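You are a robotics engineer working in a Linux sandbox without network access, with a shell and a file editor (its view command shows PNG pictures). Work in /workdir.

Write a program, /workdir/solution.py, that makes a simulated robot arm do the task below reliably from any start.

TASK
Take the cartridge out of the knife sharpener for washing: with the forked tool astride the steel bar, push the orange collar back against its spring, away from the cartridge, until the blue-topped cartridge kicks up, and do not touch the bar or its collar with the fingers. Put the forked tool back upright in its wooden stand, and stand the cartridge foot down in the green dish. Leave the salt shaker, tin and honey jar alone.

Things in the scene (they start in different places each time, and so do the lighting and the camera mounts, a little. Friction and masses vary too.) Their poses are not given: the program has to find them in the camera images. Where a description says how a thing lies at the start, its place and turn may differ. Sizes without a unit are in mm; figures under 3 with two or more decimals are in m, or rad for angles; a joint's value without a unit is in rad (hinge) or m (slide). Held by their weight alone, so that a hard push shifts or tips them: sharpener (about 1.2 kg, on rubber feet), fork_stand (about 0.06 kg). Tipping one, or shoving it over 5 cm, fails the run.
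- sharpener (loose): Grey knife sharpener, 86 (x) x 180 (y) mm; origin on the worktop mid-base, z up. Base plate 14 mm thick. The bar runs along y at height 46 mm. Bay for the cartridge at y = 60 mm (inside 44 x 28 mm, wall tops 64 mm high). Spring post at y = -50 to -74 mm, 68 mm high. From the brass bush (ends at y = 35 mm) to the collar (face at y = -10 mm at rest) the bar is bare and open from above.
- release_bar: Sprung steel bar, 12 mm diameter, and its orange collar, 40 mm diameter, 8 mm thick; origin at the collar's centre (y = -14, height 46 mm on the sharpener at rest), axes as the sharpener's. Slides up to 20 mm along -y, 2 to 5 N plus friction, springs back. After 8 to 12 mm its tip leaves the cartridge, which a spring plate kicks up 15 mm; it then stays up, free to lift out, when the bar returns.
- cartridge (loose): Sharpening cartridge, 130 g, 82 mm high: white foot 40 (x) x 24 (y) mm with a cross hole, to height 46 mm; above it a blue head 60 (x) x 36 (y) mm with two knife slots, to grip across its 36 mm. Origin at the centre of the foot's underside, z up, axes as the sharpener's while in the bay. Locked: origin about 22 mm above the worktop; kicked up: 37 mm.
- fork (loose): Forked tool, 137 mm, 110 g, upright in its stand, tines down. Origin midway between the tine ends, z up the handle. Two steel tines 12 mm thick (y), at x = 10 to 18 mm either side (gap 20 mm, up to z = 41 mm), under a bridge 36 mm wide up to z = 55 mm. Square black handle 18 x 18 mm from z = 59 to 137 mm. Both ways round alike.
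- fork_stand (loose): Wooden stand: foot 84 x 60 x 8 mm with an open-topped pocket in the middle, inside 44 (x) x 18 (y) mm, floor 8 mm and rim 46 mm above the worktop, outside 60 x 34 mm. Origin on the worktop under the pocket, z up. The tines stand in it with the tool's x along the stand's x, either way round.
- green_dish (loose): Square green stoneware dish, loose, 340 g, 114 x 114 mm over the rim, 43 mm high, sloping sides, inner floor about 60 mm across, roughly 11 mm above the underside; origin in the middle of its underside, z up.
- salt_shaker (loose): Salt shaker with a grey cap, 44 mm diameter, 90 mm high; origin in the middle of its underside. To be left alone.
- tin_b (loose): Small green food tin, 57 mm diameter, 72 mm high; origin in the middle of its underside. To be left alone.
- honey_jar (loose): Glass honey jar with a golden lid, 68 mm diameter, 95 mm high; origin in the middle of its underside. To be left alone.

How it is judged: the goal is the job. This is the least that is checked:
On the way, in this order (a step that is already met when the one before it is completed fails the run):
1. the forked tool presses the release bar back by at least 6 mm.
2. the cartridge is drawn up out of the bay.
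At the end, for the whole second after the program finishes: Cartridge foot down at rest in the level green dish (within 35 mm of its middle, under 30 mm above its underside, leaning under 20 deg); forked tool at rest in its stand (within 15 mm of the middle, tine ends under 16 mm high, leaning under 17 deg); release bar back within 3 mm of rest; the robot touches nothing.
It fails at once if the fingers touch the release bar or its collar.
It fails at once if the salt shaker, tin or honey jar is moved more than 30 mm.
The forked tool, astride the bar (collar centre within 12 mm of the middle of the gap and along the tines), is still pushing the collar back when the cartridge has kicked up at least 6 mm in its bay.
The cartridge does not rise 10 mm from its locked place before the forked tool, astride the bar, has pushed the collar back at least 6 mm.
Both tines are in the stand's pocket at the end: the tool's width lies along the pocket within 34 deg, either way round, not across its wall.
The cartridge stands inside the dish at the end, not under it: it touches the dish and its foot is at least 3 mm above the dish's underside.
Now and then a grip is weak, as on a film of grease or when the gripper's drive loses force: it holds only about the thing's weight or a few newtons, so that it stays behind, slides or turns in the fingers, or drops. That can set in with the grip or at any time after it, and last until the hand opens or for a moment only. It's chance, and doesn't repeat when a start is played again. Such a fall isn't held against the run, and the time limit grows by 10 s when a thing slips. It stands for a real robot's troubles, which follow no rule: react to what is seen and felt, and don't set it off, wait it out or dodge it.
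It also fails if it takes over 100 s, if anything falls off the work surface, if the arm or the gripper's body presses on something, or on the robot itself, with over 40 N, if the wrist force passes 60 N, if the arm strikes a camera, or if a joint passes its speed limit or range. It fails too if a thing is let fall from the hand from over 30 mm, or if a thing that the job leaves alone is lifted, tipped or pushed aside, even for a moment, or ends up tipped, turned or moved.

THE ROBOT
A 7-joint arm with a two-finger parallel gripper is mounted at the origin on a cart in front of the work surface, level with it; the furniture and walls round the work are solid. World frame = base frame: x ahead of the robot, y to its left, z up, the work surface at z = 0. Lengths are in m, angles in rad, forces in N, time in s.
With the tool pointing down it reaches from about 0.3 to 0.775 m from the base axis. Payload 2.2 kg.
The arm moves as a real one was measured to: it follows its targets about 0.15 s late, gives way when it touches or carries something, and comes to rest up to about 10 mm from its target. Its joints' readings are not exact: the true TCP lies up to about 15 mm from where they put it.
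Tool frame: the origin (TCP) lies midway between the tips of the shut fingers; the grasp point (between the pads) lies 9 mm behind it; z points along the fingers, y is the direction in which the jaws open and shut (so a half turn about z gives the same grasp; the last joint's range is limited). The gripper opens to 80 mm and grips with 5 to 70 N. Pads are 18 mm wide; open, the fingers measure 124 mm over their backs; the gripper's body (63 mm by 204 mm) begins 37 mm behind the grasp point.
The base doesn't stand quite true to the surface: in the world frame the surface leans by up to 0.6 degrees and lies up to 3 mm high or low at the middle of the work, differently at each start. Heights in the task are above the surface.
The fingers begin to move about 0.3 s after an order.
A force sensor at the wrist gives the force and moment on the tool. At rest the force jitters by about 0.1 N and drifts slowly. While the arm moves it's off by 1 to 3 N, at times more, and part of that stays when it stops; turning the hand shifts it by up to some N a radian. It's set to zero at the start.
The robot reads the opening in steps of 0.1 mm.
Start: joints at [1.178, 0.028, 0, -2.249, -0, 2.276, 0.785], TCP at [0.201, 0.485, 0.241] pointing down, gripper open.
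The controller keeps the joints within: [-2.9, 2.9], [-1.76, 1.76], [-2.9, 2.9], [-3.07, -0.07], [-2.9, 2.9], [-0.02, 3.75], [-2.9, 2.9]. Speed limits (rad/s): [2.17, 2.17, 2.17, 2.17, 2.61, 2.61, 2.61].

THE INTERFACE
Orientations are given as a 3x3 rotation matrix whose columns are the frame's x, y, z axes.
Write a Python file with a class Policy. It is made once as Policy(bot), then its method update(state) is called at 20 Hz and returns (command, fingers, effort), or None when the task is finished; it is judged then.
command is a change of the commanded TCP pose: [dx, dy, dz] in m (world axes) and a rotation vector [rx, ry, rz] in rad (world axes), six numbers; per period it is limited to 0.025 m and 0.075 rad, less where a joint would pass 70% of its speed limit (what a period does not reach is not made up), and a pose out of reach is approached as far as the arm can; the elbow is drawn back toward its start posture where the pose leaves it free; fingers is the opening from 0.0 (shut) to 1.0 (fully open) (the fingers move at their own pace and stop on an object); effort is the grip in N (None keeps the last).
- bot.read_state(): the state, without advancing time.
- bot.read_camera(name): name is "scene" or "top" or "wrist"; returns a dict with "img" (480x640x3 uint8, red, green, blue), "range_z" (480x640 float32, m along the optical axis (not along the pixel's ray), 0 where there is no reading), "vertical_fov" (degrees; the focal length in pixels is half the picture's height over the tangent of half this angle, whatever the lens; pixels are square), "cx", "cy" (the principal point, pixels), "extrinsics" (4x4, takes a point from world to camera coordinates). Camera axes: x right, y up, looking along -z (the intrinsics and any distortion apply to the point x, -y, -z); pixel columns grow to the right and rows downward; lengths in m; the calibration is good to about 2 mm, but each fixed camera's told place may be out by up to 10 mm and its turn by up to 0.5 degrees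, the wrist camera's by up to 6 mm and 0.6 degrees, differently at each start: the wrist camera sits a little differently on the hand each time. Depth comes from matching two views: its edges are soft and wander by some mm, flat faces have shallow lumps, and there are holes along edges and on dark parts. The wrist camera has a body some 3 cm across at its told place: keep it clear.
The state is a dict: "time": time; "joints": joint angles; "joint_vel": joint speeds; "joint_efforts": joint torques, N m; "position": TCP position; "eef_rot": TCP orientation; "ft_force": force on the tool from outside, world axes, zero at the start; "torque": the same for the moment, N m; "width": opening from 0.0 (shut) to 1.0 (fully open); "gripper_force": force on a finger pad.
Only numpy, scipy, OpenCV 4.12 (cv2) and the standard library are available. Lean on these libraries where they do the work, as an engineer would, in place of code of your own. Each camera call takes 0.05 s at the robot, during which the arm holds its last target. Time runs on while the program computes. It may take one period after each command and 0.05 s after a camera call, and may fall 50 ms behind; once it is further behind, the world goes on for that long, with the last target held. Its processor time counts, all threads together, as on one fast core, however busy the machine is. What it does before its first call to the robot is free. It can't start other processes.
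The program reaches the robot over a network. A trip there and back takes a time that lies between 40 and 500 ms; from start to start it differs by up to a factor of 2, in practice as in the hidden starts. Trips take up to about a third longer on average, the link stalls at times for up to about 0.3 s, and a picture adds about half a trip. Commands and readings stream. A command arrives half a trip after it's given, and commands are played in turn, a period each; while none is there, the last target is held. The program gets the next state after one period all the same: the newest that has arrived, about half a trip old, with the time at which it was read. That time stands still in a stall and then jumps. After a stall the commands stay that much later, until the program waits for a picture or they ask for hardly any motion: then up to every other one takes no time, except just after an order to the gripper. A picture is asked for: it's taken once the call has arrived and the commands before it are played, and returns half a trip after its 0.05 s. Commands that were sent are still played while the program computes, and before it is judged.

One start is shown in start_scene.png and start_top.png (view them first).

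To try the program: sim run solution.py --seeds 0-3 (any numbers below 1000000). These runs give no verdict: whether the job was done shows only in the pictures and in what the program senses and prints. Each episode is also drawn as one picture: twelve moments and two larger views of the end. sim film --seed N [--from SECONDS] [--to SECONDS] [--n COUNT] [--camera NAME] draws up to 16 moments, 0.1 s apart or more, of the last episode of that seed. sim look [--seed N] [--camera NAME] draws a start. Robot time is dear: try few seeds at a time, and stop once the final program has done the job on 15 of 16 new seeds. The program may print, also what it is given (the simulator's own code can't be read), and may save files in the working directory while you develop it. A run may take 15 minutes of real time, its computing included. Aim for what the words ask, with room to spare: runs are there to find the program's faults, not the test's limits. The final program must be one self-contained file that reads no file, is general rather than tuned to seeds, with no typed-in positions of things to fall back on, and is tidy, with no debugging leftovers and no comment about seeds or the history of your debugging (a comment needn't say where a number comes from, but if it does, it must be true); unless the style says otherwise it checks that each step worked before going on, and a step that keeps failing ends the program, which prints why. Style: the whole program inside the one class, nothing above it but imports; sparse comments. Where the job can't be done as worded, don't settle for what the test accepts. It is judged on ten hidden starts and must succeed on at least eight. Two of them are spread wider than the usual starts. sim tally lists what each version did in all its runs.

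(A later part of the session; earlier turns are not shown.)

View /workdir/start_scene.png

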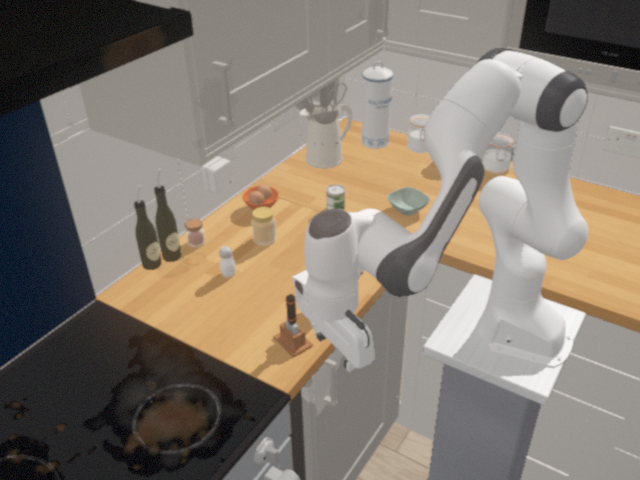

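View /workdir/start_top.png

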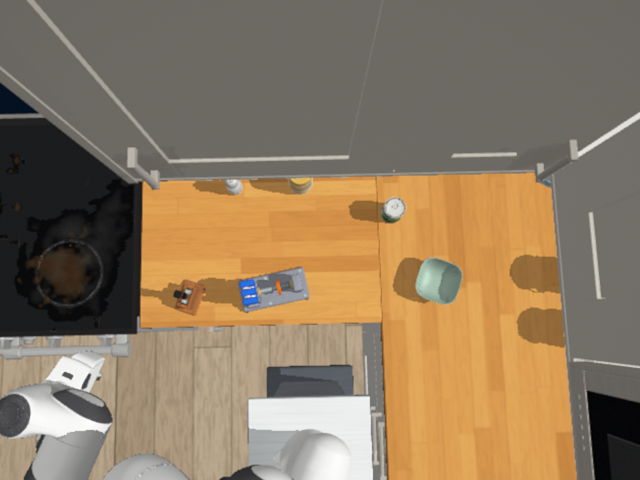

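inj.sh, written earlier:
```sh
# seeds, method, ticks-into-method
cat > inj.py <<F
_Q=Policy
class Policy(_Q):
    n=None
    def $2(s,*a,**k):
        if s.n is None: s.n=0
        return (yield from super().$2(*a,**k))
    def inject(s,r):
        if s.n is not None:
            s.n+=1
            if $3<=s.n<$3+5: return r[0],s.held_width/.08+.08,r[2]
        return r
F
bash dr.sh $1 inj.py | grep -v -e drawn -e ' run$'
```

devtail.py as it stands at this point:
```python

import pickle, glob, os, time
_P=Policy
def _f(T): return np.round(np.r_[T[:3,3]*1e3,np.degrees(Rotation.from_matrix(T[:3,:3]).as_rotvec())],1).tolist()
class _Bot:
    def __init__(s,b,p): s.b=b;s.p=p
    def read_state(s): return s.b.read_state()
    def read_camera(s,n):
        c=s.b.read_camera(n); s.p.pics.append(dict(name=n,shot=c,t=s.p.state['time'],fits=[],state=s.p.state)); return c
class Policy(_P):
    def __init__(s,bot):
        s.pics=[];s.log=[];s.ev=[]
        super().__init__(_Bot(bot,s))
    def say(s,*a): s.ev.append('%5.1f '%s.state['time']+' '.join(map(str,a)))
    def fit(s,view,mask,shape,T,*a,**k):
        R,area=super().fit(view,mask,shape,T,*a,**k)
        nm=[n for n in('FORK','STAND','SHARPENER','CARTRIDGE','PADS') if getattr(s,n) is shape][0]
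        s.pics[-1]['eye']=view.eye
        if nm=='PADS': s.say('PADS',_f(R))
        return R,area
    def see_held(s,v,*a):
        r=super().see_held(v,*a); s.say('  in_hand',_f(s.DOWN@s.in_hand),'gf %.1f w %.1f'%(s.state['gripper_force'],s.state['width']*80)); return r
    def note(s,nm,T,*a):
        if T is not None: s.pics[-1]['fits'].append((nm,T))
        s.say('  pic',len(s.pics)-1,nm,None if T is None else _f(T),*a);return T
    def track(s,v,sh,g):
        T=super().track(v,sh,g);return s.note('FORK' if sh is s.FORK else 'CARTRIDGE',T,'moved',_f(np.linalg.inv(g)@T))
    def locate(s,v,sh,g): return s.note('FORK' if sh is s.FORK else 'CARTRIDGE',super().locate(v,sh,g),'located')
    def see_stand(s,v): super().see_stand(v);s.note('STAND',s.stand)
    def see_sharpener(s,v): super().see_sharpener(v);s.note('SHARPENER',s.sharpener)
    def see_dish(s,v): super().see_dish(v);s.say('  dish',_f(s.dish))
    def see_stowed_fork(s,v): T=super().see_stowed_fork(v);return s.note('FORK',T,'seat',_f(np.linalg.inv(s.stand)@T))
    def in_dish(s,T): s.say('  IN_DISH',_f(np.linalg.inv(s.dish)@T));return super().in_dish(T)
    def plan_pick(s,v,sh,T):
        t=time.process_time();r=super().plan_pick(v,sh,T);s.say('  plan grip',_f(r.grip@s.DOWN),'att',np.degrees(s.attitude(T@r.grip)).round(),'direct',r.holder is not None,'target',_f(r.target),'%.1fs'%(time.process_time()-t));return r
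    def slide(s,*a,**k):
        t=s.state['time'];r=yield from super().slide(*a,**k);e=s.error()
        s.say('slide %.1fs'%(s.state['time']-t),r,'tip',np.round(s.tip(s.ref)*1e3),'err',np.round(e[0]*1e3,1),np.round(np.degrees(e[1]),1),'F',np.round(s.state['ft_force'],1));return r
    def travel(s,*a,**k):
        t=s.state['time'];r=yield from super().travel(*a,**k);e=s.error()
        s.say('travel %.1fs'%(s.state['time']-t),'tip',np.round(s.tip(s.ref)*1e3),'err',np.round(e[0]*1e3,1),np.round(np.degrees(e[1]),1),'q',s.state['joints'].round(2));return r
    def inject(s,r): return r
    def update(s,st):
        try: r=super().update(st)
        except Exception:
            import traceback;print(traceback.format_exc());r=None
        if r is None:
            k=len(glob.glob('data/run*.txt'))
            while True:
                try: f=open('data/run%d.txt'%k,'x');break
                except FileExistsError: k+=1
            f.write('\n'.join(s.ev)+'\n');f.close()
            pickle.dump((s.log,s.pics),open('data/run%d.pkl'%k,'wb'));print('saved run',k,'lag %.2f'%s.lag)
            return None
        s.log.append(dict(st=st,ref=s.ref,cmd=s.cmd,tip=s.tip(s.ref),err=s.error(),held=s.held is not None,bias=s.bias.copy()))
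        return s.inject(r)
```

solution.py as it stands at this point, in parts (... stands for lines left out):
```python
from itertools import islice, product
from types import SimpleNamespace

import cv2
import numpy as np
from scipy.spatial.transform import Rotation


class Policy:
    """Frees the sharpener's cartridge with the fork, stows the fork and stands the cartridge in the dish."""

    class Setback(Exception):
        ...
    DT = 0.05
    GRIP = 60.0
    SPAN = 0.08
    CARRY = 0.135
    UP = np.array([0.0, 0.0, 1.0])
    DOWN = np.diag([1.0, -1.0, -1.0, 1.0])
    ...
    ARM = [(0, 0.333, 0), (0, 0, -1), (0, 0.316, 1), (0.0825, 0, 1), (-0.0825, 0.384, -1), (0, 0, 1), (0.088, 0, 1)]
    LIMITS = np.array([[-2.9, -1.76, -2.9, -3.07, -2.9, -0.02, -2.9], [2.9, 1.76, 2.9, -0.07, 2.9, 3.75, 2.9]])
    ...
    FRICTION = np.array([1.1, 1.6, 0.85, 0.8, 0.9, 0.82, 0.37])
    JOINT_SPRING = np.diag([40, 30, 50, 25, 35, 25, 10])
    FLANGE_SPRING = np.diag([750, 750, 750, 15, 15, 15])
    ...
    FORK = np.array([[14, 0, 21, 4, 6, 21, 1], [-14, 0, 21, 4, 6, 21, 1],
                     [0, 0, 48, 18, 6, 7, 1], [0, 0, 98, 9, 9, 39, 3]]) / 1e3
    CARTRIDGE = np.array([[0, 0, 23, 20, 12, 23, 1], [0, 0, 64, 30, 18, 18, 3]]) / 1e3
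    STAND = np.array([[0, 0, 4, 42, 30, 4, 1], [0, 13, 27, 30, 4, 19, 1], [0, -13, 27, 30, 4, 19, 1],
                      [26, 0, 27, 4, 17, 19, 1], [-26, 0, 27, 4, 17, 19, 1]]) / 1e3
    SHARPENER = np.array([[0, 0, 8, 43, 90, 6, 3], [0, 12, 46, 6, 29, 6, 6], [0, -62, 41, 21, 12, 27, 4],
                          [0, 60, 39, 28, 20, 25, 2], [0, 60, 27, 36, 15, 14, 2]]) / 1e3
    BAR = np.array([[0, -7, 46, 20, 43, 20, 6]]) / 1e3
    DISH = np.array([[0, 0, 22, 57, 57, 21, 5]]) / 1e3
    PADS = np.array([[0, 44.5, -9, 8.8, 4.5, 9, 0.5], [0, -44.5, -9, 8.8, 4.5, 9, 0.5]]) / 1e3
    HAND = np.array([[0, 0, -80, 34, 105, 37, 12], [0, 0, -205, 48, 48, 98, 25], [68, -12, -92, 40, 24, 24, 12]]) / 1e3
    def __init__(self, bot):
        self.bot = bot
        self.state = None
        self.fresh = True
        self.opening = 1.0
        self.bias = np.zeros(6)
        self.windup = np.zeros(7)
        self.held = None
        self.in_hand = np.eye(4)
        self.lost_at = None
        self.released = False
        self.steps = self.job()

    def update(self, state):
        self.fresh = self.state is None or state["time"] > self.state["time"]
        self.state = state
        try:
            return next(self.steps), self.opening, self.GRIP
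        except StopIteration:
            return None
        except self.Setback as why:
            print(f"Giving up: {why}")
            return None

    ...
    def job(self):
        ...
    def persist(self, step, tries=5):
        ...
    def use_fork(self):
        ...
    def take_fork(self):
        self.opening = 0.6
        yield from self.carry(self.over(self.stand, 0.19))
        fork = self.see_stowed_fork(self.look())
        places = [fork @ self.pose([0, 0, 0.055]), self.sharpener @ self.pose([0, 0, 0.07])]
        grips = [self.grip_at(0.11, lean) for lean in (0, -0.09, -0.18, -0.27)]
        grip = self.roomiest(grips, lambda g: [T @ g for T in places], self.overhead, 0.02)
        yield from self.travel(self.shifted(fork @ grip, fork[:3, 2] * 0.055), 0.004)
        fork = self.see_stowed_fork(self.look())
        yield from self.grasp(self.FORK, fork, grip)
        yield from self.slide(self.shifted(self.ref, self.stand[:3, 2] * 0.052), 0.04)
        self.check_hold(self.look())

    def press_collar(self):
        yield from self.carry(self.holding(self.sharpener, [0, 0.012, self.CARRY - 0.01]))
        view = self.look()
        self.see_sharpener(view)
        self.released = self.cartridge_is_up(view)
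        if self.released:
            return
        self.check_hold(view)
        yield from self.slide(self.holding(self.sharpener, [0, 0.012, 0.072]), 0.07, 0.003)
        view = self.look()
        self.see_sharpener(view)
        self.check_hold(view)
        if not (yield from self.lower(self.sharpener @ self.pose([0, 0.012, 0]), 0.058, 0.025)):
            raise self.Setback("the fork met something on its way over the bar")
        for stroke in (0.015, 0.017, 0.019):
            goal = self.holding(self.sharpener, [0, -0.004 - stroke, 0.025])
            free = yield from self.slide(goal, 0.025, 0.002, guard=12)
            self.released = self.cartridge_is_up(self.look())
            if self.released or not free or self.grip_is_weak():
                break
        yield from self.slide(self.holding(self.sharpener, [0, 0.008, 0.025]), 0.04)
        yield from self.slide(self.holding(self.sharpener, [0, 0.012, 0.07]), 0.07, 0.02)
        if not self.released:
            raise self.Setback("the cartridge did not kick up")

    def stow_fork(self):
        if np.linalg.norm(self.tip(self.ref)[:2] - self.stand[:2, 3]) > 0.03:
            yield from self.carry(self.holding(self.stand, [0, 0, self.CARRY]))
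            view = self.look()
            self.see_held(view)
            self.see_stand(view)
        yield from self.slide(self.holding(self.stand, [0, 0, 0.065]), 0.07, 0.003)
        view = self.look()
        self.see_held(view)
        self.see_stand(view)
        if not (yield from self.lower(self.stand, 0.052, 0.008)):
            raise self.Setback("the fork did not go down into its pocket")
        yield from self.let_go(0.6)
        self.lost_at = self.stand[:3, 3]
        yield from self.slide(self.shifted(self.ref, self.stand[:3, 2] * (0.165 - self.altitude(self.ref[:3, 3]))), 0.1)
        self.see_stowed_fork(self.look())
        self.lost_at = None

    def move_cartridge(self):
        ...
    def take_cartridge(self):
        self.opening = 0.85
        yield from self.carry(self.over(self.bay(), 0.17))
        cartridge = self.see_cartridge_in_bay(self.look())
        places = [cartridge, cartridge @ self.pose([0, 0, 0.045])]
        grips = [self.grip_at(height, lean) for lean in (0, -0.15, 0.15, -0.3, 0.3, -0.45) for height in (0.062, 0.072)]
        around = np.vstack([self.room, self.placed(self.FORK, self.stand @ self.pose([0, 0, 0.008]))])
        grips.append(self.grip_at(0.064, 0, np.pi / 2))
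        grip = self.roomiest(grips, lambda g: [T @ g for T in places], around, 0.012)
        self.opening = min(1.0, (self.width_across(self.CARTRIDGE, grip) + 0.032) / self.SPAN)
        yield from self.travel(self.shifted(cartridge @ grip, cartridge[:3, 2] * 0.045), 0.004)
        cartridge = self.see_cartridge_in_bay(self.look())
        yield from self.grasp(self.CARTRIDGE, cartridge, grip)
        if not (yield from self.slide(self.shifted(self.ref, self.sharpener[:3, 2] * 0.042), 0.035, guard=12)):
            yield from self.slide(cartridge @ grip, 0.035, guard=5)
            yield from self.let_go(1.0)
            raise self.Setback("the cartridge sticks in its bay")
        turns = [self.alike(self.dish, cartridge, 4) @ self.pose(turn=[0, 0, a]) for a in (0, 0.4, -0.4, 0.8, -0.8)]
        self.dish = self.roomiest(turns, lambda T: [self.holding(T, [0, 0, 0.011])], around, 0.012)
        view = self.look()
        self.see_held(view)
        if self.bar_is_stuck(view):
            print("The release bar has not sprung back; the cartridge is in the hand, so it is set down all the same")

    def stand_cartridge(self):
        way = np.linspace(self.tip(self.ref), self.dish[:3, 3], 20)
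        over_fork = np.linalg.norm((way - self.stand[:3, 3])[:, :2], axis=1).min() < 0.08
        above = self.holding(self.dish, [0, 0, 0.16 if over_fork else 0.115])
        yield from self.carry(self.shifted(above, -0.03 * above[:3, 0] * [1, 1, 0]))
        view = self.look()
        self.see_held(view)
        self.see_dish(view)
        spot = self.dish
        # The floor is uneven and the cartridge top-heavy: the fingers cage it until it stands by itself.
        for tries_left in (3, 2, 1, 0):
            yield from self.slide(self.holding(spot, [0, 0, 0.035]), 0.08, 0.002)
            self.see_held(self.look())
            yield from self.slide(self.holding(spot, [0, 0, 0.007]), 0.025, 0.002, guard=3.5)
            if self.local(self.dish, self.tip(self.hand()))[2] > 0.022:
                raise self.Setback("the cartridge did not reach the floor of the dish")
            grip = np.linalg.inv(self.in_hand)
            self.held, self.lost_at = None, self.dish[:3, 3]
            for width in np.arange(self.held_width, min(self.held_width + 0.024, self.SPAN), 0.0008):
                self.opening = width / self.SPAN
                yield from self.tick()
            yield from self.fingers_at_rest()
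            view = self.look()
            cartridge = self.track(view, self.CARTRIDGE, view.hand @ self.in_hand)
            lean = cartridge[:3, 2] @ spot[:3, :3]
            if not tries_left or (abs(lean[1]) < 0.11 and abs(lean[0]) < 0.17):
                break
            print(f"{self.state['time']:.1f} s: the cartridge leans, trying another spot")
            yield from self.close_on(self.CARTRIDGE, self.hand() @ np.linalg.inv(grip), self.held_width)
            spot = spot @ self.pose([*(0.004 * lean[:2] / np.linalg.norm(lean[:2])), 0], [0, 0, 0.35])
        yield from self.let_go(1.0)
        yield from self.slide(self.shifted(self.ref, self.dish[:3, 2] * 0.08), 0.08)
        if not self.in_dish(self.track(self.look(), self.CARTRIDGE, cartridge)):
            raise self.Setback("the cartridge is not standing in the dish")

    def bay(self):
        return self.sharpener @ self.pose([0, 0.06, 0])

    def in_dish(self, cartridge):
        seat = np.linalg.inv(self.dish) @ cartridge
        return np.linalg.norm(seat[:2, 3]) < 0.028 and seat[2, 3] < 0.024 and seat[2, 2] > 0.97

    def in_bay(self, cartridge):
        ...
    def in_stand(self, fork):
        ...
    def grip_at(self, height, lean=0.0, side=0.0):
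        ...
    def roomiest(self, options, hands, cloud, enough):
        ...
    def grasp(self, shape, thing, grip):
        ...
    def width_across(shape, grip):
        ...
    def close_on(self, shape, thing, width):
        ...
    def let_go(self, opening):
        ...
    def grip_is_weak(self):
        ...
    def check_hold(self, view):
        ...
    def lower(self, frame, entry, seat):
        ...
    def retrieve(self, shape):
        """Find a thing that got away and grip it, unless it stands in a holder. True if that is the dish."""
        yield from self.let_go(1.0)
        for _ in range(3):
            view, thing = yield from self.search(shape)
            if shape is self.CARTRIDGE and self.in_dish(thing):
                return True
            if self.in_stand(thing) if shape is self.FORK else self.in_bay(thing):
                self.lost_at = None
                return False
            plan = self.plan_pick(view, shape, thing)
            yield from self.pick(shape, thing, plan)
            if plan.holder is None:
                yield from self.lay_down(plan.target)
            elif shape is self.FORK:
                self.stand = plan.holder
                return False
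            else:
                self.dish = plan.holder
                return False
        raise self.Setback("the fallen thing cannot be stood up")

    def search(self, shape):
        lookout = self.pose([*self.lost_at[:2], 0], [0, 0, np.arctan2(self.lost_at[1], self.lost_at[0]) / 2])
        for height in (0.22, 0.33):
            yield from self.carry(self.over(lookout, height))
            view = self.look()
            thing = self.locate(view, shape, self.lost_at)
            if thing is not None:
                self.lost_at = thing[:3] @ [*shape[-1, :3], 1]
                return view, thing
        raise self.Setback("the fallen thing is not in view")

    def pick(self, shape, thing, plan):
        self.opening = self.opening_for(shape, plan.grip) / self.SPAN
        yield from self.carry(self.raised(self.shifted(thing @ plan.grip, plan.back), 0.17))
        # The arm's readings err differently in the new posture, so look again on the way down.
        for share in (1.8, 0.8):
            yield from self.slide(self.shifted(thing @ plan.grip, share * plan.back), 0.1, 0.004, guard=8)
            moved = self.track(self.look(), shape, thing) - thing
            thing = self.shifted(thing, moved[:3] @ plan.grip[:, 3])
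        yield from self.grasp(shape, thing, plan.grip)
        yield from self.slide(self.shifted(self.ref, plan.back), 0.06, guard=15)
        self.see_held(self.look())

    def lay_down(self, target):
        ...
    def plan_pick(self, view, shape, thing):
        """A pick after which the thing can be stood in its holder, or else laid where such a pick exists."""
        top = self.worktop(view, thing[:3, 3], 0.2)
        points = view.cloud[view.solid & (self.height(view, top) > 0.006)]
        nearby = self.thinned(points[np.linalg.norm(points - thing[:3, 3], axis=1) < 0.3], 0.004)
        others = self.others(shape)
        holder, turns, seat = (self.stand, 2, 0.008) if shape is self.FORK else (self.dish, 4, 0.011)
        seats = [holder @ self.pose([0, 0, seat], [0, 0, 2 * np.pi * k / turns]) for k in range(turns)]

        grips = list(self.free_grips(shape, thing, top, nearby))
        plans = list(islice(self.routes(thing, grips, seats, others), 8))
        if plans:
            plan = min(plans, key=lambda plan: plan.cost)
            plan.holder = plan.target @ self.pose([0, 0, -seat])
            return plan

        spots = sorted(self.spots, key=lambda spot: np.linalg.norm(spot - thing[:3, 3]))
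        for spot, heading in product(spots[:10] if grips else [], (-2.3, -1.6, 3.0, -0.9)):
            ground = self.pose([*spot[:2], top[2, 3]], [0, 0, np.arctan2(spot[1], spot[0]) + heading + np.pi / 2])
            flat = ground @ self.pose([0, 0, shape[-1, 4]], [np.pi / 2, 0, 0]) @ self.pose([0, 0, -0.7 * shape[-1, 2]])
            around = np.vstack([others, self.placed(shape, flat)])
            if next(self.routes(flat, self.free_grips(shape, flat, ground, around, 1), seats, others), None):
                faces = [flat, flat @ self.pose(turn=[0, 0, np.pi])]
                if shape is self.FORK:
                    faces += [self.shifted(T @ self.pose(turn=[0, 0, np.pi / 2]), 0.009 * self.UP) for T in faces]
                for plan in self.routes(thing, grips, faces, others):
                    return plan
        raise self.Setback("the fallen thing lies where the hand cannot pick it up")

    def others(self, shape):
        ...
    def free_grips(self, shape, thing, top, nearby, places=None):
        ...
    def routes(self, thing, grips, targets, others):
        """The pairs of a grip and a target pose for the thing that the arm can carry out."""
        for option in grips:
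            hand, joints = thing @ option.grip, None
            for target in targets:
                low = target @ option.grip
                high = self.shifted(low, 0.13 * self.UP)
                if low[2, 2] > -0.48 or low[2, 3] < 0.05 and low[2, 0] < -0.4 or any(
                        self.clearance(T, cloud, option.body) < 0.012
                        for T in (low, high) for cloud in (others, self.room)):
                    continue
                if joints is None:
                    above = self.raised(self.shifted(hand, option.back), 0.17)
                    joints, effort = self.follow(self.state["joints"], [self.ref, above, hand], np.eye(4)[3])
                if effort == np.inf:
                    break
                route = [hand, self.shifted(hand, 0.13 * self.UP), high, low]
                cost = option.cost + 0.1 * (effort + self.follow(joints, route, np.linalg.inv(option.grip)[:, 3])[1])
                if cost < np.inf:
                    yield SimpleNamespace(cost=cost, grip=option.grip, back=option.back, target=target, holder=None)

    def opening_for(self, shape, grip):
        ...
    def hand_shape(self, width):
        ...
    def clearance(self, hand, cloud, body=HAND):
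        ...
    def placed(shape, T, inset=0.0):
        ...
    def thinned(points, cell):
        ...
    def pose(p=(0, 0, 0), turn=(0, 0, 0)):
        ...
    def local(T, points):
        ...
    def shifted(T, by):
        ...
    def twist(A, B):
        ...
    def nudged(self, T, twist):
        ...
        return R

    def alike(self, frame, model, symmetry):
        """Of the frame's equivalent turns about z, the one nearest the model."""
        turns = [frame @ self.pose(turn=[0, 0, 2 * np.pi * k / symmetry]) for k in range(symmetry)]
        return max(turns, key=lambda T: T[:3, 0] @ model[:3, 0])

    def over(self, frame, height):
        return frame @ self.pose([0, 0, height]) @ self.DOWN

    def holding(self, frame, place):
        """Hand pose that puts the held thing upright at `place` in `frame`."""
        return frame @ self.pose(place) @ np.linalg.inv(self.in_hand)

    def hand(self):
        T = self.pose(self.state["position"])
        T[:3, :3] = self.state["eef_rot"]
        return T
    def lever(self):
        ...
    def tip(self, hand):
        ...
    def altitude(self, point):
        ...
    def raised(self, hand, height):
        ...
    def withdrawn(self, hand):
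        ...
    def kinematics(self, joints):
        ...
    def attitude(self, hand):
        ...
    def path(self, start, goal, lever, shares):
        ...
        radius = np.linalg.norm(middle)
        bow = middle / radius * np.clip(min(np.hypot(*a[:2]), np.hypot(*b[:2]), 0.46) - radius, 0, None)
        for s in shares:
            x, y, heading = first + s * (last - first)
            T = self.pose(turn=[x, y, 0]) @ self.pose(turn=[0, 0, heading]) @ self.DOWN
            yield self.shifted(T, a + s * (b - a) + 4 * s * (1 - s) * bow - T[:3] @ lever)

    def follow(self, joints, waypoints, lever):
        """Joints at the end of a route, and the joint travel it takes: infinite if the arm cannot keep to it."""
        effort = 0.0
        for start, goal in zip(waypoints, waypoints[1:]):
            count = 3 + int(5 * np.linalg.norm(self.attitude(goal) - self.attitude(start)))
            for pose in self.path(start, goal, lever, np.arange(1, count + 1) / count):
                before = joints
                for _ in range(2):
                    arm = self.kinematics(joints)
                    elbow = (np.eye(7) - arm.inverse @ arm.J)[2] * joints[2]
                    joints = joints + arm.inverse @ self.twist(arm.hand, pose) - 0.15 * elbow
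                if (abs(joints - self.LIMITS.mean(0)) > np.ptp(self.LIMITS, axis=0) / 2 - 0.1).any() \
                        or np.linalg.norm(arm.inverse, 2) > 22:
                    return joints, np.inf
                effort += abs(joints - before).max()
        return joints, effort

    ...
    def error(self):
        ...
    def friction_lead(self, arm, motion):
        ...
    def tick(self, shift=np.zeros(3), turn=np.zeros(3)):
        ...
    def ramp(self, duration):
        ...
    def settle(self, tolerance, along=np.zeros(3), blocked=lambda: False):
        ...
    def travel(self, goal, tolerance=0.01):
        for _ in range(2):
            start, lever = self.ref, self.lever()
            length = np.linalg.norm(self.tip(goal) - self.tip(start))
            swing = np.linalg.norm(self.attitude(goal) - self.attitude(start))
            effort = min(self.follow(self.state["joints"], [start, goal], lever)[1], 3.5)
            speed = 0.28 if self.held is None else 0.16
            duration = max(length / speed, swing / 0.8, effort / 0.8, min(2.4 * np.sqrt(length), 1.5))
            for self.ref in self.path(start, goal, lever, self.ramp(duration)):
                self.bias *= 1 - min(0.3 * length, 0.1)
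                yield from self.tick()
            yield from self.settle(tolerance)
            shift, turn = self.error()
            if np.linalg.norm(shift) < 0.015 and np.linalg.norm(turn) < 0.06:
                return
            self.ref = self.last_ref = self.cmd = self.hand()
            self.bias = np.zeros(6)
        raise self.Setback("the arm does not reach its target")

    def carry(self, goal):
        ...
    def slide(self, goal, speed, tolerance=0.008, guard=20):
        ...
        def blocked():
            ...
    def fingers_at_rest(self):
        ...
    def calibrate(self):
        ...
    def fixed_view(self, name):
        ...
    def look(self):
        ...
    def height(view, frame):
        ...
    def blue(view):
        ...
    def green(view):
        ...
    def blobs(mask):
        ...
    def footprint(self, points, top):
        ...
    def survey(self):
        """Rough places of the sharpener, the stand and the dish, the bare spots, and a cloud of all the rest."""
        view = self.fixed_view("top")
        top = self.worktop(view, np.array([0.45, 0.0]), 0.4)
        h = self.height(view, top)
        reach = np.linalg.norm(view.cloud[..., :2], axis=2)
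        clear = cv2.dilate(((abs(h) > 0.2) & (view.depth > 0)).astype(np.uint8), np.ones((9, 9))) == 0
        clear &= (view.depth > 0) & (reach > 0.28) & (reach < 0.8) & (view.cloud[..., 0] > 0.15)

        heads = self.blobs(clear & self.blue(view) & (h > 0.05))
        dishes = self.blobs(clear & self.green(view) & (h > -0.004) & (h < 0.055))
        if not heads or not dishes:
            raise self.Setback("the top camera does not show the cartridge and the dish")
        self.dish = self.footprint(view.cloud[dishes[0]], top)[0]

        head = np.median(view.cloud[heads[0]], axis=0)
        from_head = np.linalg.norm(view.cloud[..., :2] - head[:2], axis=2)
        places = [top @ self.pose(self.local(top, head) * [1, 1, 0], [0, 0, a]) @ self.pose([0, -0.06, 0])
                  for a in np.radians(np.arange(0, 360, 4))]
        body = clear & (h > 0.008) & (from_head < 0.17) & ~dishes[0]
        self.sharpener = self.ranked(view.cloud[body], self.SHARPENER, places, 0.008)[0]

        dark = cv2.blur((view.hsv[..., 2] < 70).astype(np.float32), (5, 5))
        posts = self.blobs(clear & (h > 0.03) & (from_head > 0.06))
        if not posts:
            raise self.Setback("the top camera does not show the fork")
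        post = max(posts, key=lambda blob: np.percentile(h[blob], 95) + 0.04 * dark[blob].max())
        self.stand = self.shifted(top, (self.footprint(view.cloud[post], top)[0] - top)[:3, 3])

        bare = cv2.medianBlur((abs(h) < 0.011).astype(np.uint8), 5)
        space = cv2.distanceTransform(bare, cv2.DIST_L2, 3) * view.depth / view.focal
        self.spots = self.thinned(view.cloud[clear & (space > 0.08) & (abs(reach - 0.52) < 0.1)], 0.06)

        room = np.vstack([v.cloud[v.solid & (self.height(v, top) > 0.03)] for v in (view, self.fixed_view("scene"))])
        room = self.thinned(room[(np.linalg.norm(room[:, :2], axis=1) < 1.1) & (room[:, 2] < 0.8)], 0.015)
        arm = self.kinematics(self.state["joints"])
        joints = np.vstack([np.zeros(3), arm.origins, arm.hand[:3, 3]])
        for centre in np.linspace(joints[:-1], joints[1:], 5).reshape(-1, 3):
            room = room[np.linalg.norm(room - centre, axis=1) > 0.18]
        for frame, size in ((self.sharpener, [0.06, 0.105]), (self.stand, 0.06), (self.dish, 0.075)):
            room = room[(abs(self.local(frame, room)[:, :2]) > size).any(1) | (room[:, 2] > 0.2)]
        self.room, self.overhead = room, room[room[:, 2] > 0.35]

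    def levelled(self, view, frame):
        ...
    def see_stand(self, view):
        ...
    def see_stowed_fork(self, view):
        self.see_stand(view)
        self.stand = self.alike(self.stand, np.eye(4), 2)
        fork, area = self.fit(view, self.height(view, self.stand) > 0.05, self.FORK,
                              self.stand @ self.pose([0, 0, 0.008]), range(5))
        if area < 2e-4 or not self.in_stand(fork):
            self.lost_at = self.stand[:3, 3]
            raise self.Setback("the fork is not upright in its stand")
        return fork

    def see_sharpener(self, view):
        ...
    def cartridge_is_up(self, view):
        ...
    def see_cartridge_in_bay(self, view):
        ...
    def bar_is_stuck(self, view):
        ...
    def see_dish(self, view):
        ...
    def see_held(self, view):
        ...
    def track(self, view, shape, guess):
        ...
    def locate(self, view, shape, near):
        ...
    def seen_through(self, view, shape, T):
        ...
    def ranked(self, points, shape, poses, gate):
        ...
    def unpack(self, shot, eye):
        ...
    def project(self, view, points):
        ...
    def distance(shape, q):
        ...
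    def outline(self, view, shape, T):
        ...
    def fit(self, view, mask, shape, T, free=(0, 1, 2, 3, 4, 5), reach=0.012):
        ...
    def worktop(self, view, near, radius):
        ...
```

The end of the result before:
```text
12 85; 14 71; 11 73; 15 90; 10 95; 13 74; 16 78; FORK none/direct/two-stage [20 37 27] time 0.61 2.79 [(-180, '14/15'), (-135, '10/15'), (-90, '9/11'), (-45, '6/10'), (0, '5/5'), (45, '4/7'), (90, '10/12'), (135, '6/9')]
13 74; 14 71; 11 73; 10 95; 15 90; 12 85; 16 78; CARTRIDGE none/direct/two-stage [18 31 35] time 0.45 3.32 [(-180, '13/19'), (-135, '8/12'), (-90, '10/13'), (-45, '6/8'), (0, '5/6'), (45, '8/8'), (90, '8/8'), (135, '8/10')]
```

```bash
cd /workdir; python3 - <<'E'
s=open('solution.py').read()
def cut(a,b,new):
    global s
    i=s.index(a);j=s.index(b,i);s=s[:i]+new+s[j:]
def rep(a,b,n=1):
    global s
    assert s.count(a)==n,(a,s.count(a));s=s.replace(a,b)
cut('''        yield from self.let_go(1.0)
        for _ in range(3):''','    def search','''        for _ in range(3):
            if self.held is not None:
                yield from self.lay_down(self.plan.target)
            view, thing = yield from self.search(shape)
            if shape is self.CARTRIDGE and self.in_dish(thing):
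                return True
            if self.in_stand(thing) if shape is self.FORK else self.in_bay(thing):
                self.lost_at = None
                return False
            self.plan = self.plan_pick(view, shape, thing)
            yield from self.pick(shape, thing, self.plan)
            if self.lost_at is None:
                return False
        raise self.Setback("the fallen thing cannot be stood up")

''')
rep('''        for height in (0.22, 0.33):
''','''        if self.opening < 0.1:
            yield from self.let_go(0.6)
        for height in (0.22, 0.33):
''')
rep('''        yield from self.slide(self.shifted(self.ref, plan.back), 0.06, guard=15)
        self.see_held(self.look())
''','''        if plan.holder is None:
            self.lost_at = thing[:3, 3]
        elif shape is self.FORK:
            self.stand = plan.holder
        else:
            self.dish = plan.holder
        yield from self.slide(self.shifted(self.ref, plan.back), 0.06, None, guard=15)
        yield from self.slide(self.withdrawn(self.raised(self.ref, self.CARRY)), 0.11)
        self.see_held(self.look())
''')
rep("        self.lost_at = None\n        self.released","        self.lost_at = None\n        self.plan = None\n        self.released")
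rep('''    def over(self''','''    def facing(self, frame):
        """The frame or its half turn, whichever is easier on the wrist."""
        return self.alike(frame, self.pose(turn=[0, 0, 0.2 + np.arctan2(frame[1, 3], frame[0, 3]) / 2]), 2)

    def over(self''')
rep("self.stand = self.alike(self.stand, np.eye(4), 2)","self.stand = self.facing(self.stand)")
rep("self.over(self.stand, 0.19)","self.over(self.facing(self.stand), 0.19)")
rep("self.sharpener @ self.pose([0, 0, 0.07])]","self.on_bar(0) @ self.pose([0, 0, 0.07])]")
import re
s=re.sub(r"self\.holding\(self\.sharpener, \[0, ([^,]+), ([^\]]+)\]\)",r"self.holding(self.on_bar(\1), \2)",s)
rep("self.lower(self.sharpener @ self.pose([0, 0.012, 0]),","self.lower(self.on_bar(0.012),")
s=re.sub(r"(self\.holding\([a-zA-Z_.]+), \[0, 0, ([^\]]+)\]\)",r"\1, \2)",s)
rep('''    def holding(self, frame, place):
        """Hand pose that puts the held thing upright at `place` in `frame`."""
        return frame @ self.pose(place) @''','''    def holding(self, frame, height):
        """Hand pose that has the held thing square to `frame`, `height` up its z axis."""
        return frame @ self.pose([0, 0, height]) @''')
rep('''    def bay(self):
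        return self.sharpener @ self.pose([0, 0.06, 0])
''','''    def on_bar(self, y):
        return self.facing(self.sharpener @ self.pose([0, y, 0]))

    def bay(self):
        return self.on_bar(0.06)
''')
open('solution.py','w').write(s)
E
grep -n "holding(" solution.py; bash inj.sh 9-11 press_collar 28
```

```text
111:        yield from self.carry(self.holding(self.on_bar(0.012), self.CARRY - 0.01))
118:        yield from self.slide(self.holding(self.on_bar(0.012), 0.072), 0.07, 0.003)
125:            goal = self.holding(self.on_bar(-0.004 - stroke), 0.025)
130:        yield from self.slide(self.holding(self.on_bar(0.008), 0.025), 0.04)
131:        yield from self.slide(self.holding(self.on_bar(0.012), 0.07), 0.07, 0.02)
137:            yield from self.carry(self.holding(self.stand, self.CARRY))
141:        yield from self.slide(self.holding(self.stand, 0.065), 0.07, 0.003)
178:        self.dish = self.roomiest(turns, lambda T: [self.holding(T, 0.011)], around, 0.012)
187:        above = self.holding(self.dish, 0.16 if over_fork else 0.115)
195:            yield from self.slide(self.holding(spot, 0.035), 0.08, 0.002)
197:            yield from self.slide(self.holding(spot, 0.007), 0.025, 0.002, guard=3.5)
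289:        above = self.holding(frame, entry + 0.01)
290:        if (yield from self.slide(self.holding(frame, entry), 0.015, 0.001, guard=5)):
291:            yield from self.slide(self.holding(frame, seat), 0.03, 0.003, guard=5)
349:        yield from self.carry(self.raised(self.holding(target, 0), self.CARRY))
351:        goal = self.holding(target, 0)
502:    def holding(self, frame, height):
seed 9: stopped at 100.01 s: out of time (100.01 s, 5.31 s of it while the program computed)
  peaks (forces smoothed over 0.04 s; joint_speed as a share of its limit): {'wrist_N': 8.34, 'joint_speed': 0.63}
  printed:
    12.2 s: the thing has slipped out of the fingers
    36.5 s: the fallen thing lies where the hand cannot pick it up
    53.6 s: the stand is not where it was
seed 10: ran (24.09 s, 0.77 s of it while the program computed)
  peaks (forces smoothed over 0.04 s; joint_speed as a share of its limit): {'wrist_N': 2.37, 'joint_speed': 0.31}
  printed:
    12.4 s: the thing has slipped out of the fingers
    15.4 s: the fallen thing is not in view
    17.7 s: the fallen thing is not in view
    20.2 s: the fallen thing is not in view
    22.5 s: the fallen thing is not in view
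    Giving up: use_fork failed 5 times, last because the fallen thing is not in view
    saved run 17 lag 0.28
seed 11: stopped at 47.15 s: the arm or the gripper's body pressed on something with over 40 N (arm wrist1 on wall_right_c11) (47.15 s, 3.32 s of it while the program computed)
  peaks (forces smoothed over 0.04 s; joint_speed as a share of its limit): {'wrist_N': 8.55, 'joint_speed': 0.51}
  printed:
    12.5 s: the thing has slipped out of the fingers
```

```bash
cd /workdir; sim film --seed 11 --from 12 --to 47.1 --n 16 --camera scene;  sim film --seed 9 --from 12 --to 62 --n 16 --camera scene; sim film --seed 10 --from 11.8 --to 14 --n 8 --camera scene
```

View /workdir/pics/part_3_11.png

View /workdir/pics/part_4_9.png

View /workdir/pics/part_5_10.png

```text
picture: /workdir/pics/part_3_11.png
picture: /workdir/pics/part_4_9.png
picture: /workdir/pics/part_5_10.png
```

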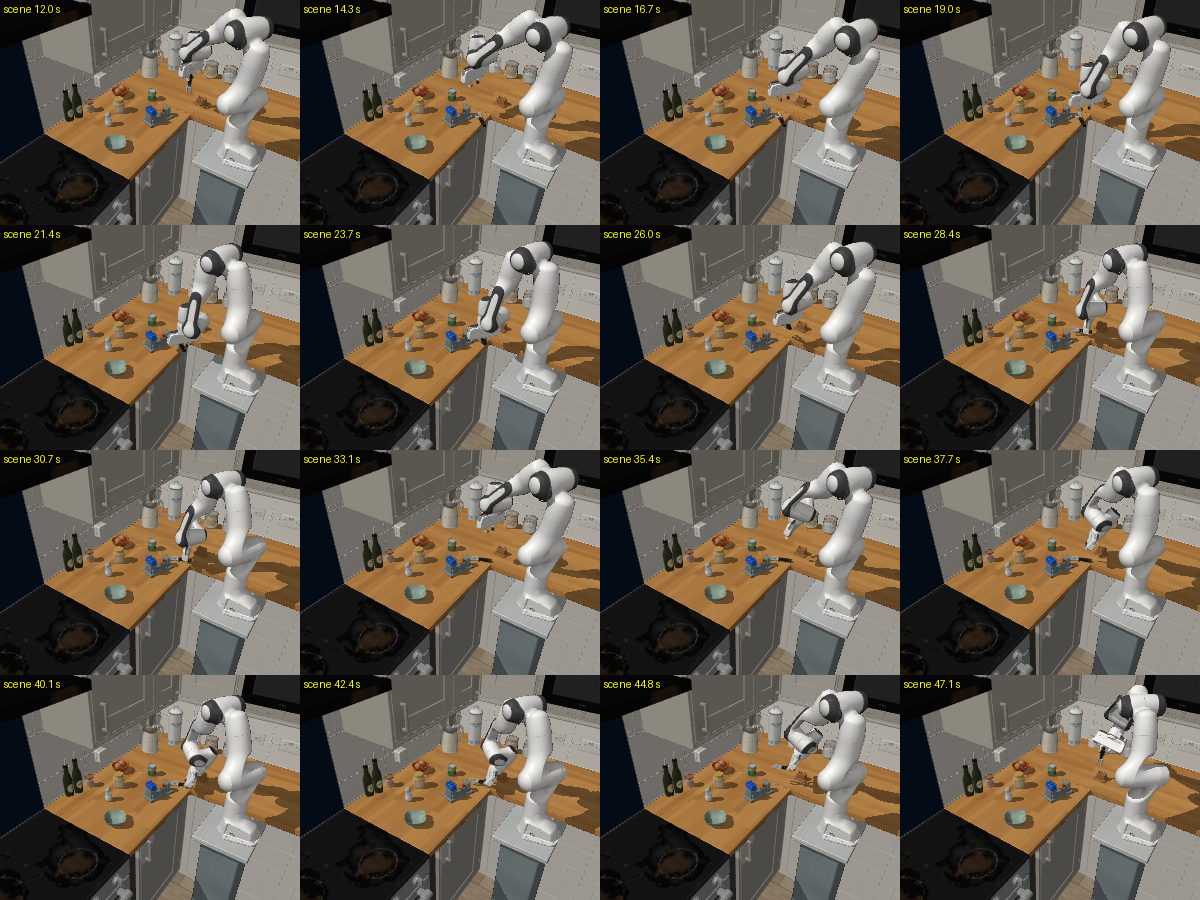

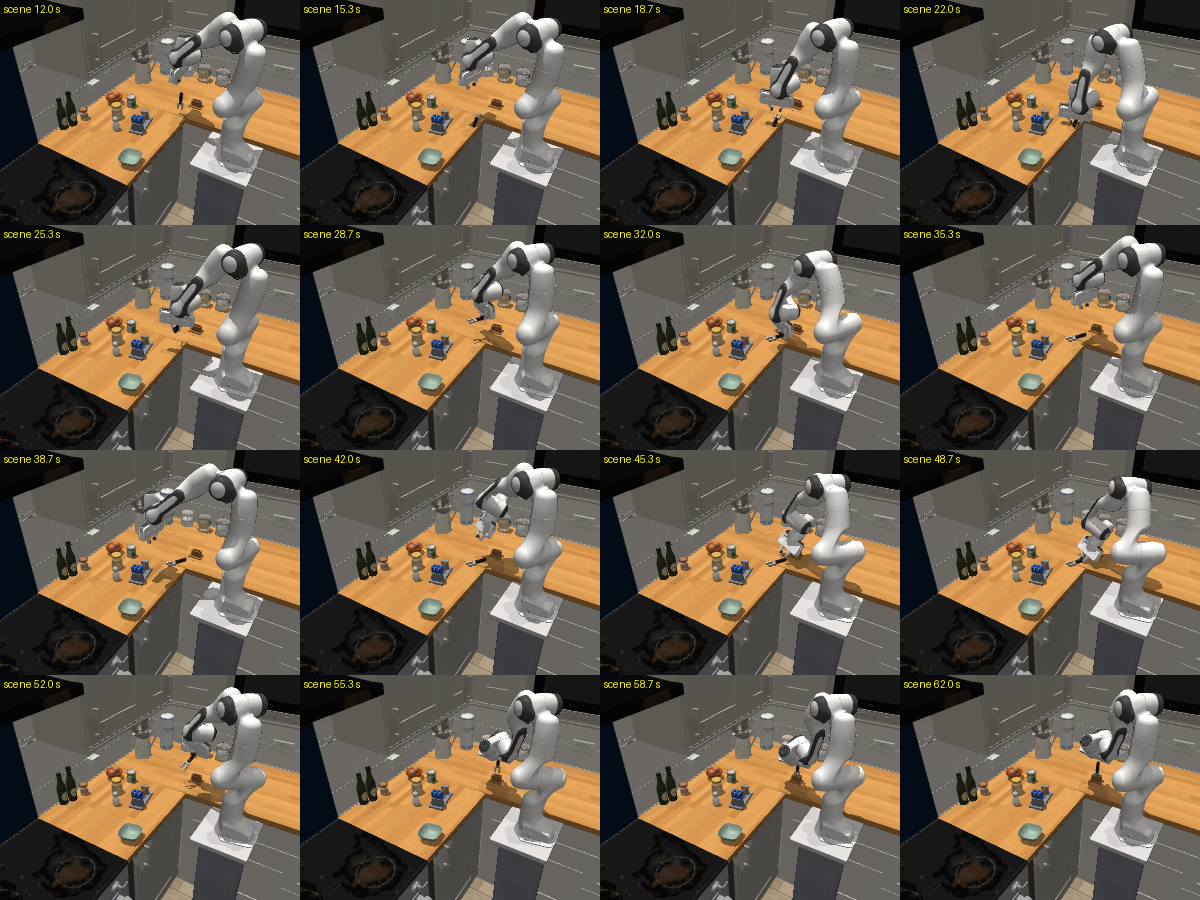

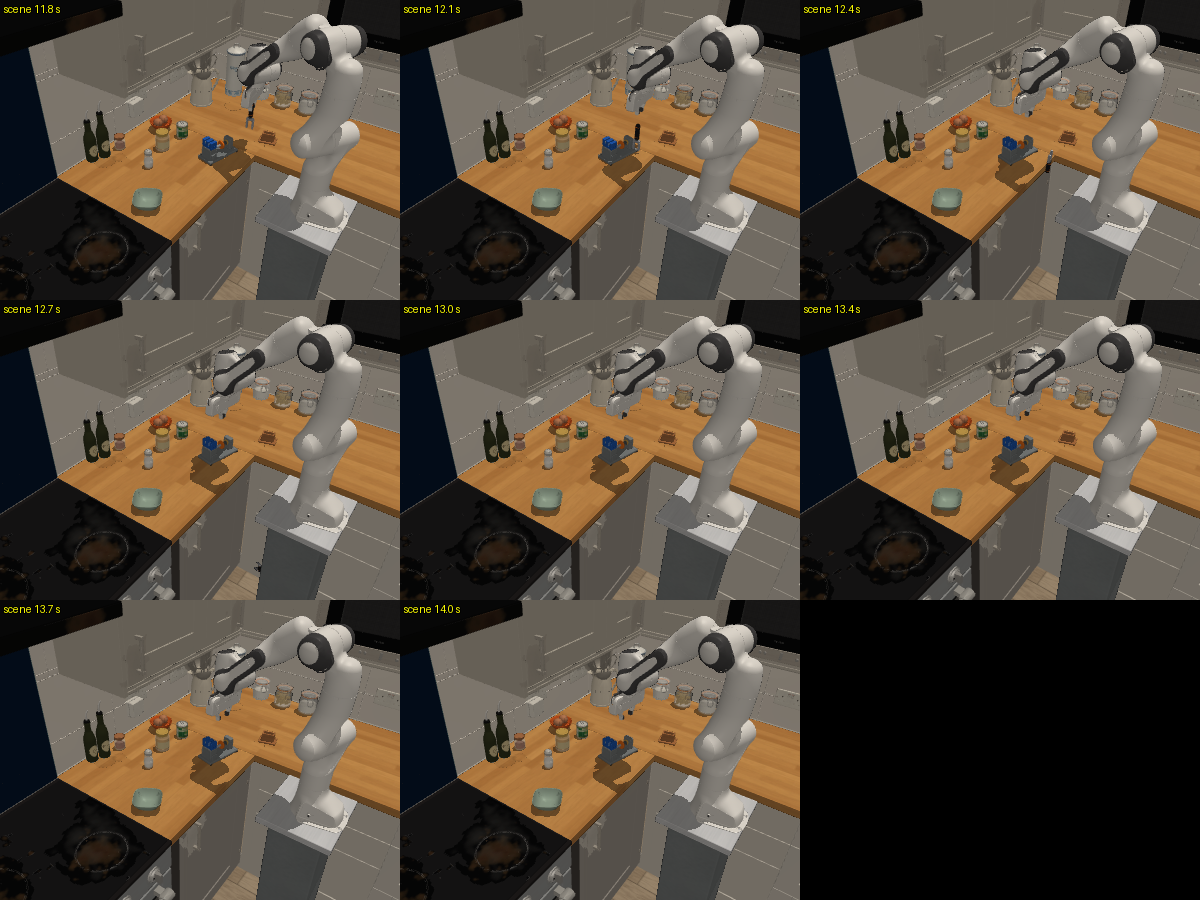

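```bash
cd /workdir; python3 - <<'E'
s=open('solution.py').read()
def cut(a,b,new):
    global s
    i=s.index(a);j=s.index(b,i);s=s[:i]+new+s[j:]
def rep(a,b,n=1):
    global s
    assert s.count(a)==n,(a,s.count(a));s=s.replace(a,b)
rep("from scipy.spatial.transform","from scipy.spatial import cKDTree\nfrom scipy.spatial.transform")
cut('    def follow(','    # Motion','''    def follow(self, joints, waypoints, lever, checked=True):
        """Joints at the end of a route, and the joint travel it takes: infinite if a check fails on the way."""
        effort = 0.0
        for start, goal in zip(waypoints, waypoints[1:]):
            count = 3 + int(5 * np.linalg.norm(self.attitude(goal) - self.attitude(start)))
            for pose in self.path(start, goal, lever, np.arange(1, count + 1) / count):
                before = joints
                for _ in range(2):
                    arm = self.kinematics(joints)
                    elbow = (np.eye(7) - arm.inverse @ arm.J)[2] * joints[2]
                    joints = joints + arm.inverse @ self.twist(arm.hand, pose) - 0.15 * elbow
                if checked and not self.is_safe(joints, arm):
                    return joints, np.inf
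                effort += abs(joints - before).max()
        return joints, effort

    def is_safe(self, joints, arm):
        forearm = np.linspace(arm.origins[3], arm.origins[4], 5)
        wrist = [arm.origins[6], arm.origins[6] - 0.04 * arm.hand[:3, 2]]
        return ((joints > self.LIMITS[0] + 0.1).all() and (joints < self.LIMITS[1] - 0.1).all()
                and np.linalg.norm(arm.inverse, 2) < 22
                and self.room_tree.query(forearm)[0].min() > 0.135 and self.room_tree.query(wrist)[0].min() > 0.065)

''')
rep('effort = min(self.follow(self.state["joints"], [start, goal], lever)[1], 3.5)','effort = min(self.follow(self.state["joints"], [start, goal], lever, False)[1], 5)')
rep('''        self.room, self.overhead = room, room[room[:, 2] > 0.35]
''','''        self.overhead = room[room[:, 2] > 0.35]
        # The cupboards' undersides are out of sight: take them to run back from the doors' lower edges.
        edges = self.overhead[self.overhead[:, 2] < 0.5]
        self.room = np.vstack([room] + [edges * [k, k, 1] for k in (1.07, 1.14, 1.21)])
        self.room_tree = cKDTree(self.room)
''')
rep('''[self.ref, above, hand], np.eye(4)[3])''','''[self.ref, self.withdrawn(above), hand],
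                                                 np.eye(4)[3])''')
rep("route = [hand, self.shifted(hand, 0.13 * self.UP), high, low]","route = [hand, self.withdrawn(self.shifted(hand, 0.13 * self.UP)), high, low]")
rep("high = self.shifted(low, 0.13 * self.UP)","high = self.withdrawn(self.shifted(low, 0.13 * self.UP))")
rep('''            if next(self.routes(flat, self.free_grips(shape, flat, ground, around, 1), seats, others), None):
''','''            onward = self.routes(flat, self.free_grips(shape, flat, ground, around, 1), seats, others)
            if len(list(islice(onward, 2))) == 2:
''')
rep("tries=5","tries=6")
open('solution.py','w').write(s)
s=open('devtail.py').read()
s=s.replace("    def say(s,*a): s.ev.append('%5.1f '%s.state['time']+' '.join(map(str,a)))","""    def say(s,*a):
        if not s.ev:
            k=len(glob.glob('data/run*.txt'))
            while True:
                try: s.f=open('data/run%d.txt'%k,'x');break
                except FileExistsError: k+=1
            s.k=k;print('run',k)
        s.ev.append('%5.1f '%s.state['time']+' '.join(map(str,a)));s.f.write(s.ev[-1]+'\\n');s.f.flush()""")
i=s.index("        if r is None:");j=s.index("            return None")
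s=s[:i]+"""        if st['time']>99 and len(s.log)%1000000 and not hasattr(s,'saved'): s.saved=1;pickle.dump((s.log,s.pics),open('data/run%d.pkl'%s.k,'wb'))
        if r is None:
            pickle.dump((s.log,s.pics),open('data/run%d.pkl'%s.k,'wb'))
"""+s[j:]
open('devtail.py','w').write(s)
E
python3 mc.py
```

```text
11 73; 14 71; 12 85; 15 90; 13 74; 10 95; 16 78; FORK none/direct/two-stage [25 30 29] time 1.24 5.38 [(-180, '12/15'), (-135, '10/15'), (-90, '9/11'), (-45, '6/10'), (0, '4/5'), (45, '3/7'), (90, '9/12'), (135, '6/9')]
10 95; 13 74; 14 71; 11 73; 15 90; 12 85; 16 78; CARTRIDGE none/direct/two-stage [24 30 30] time 0.86 4.24 [(-180, '12/19'), (-135, '8/12'), (-90, '9/13'), (-45, '6/8'), (0, '5/6'), (45, '7/8'), (90, '6/8'), (135, '7/10')]
```

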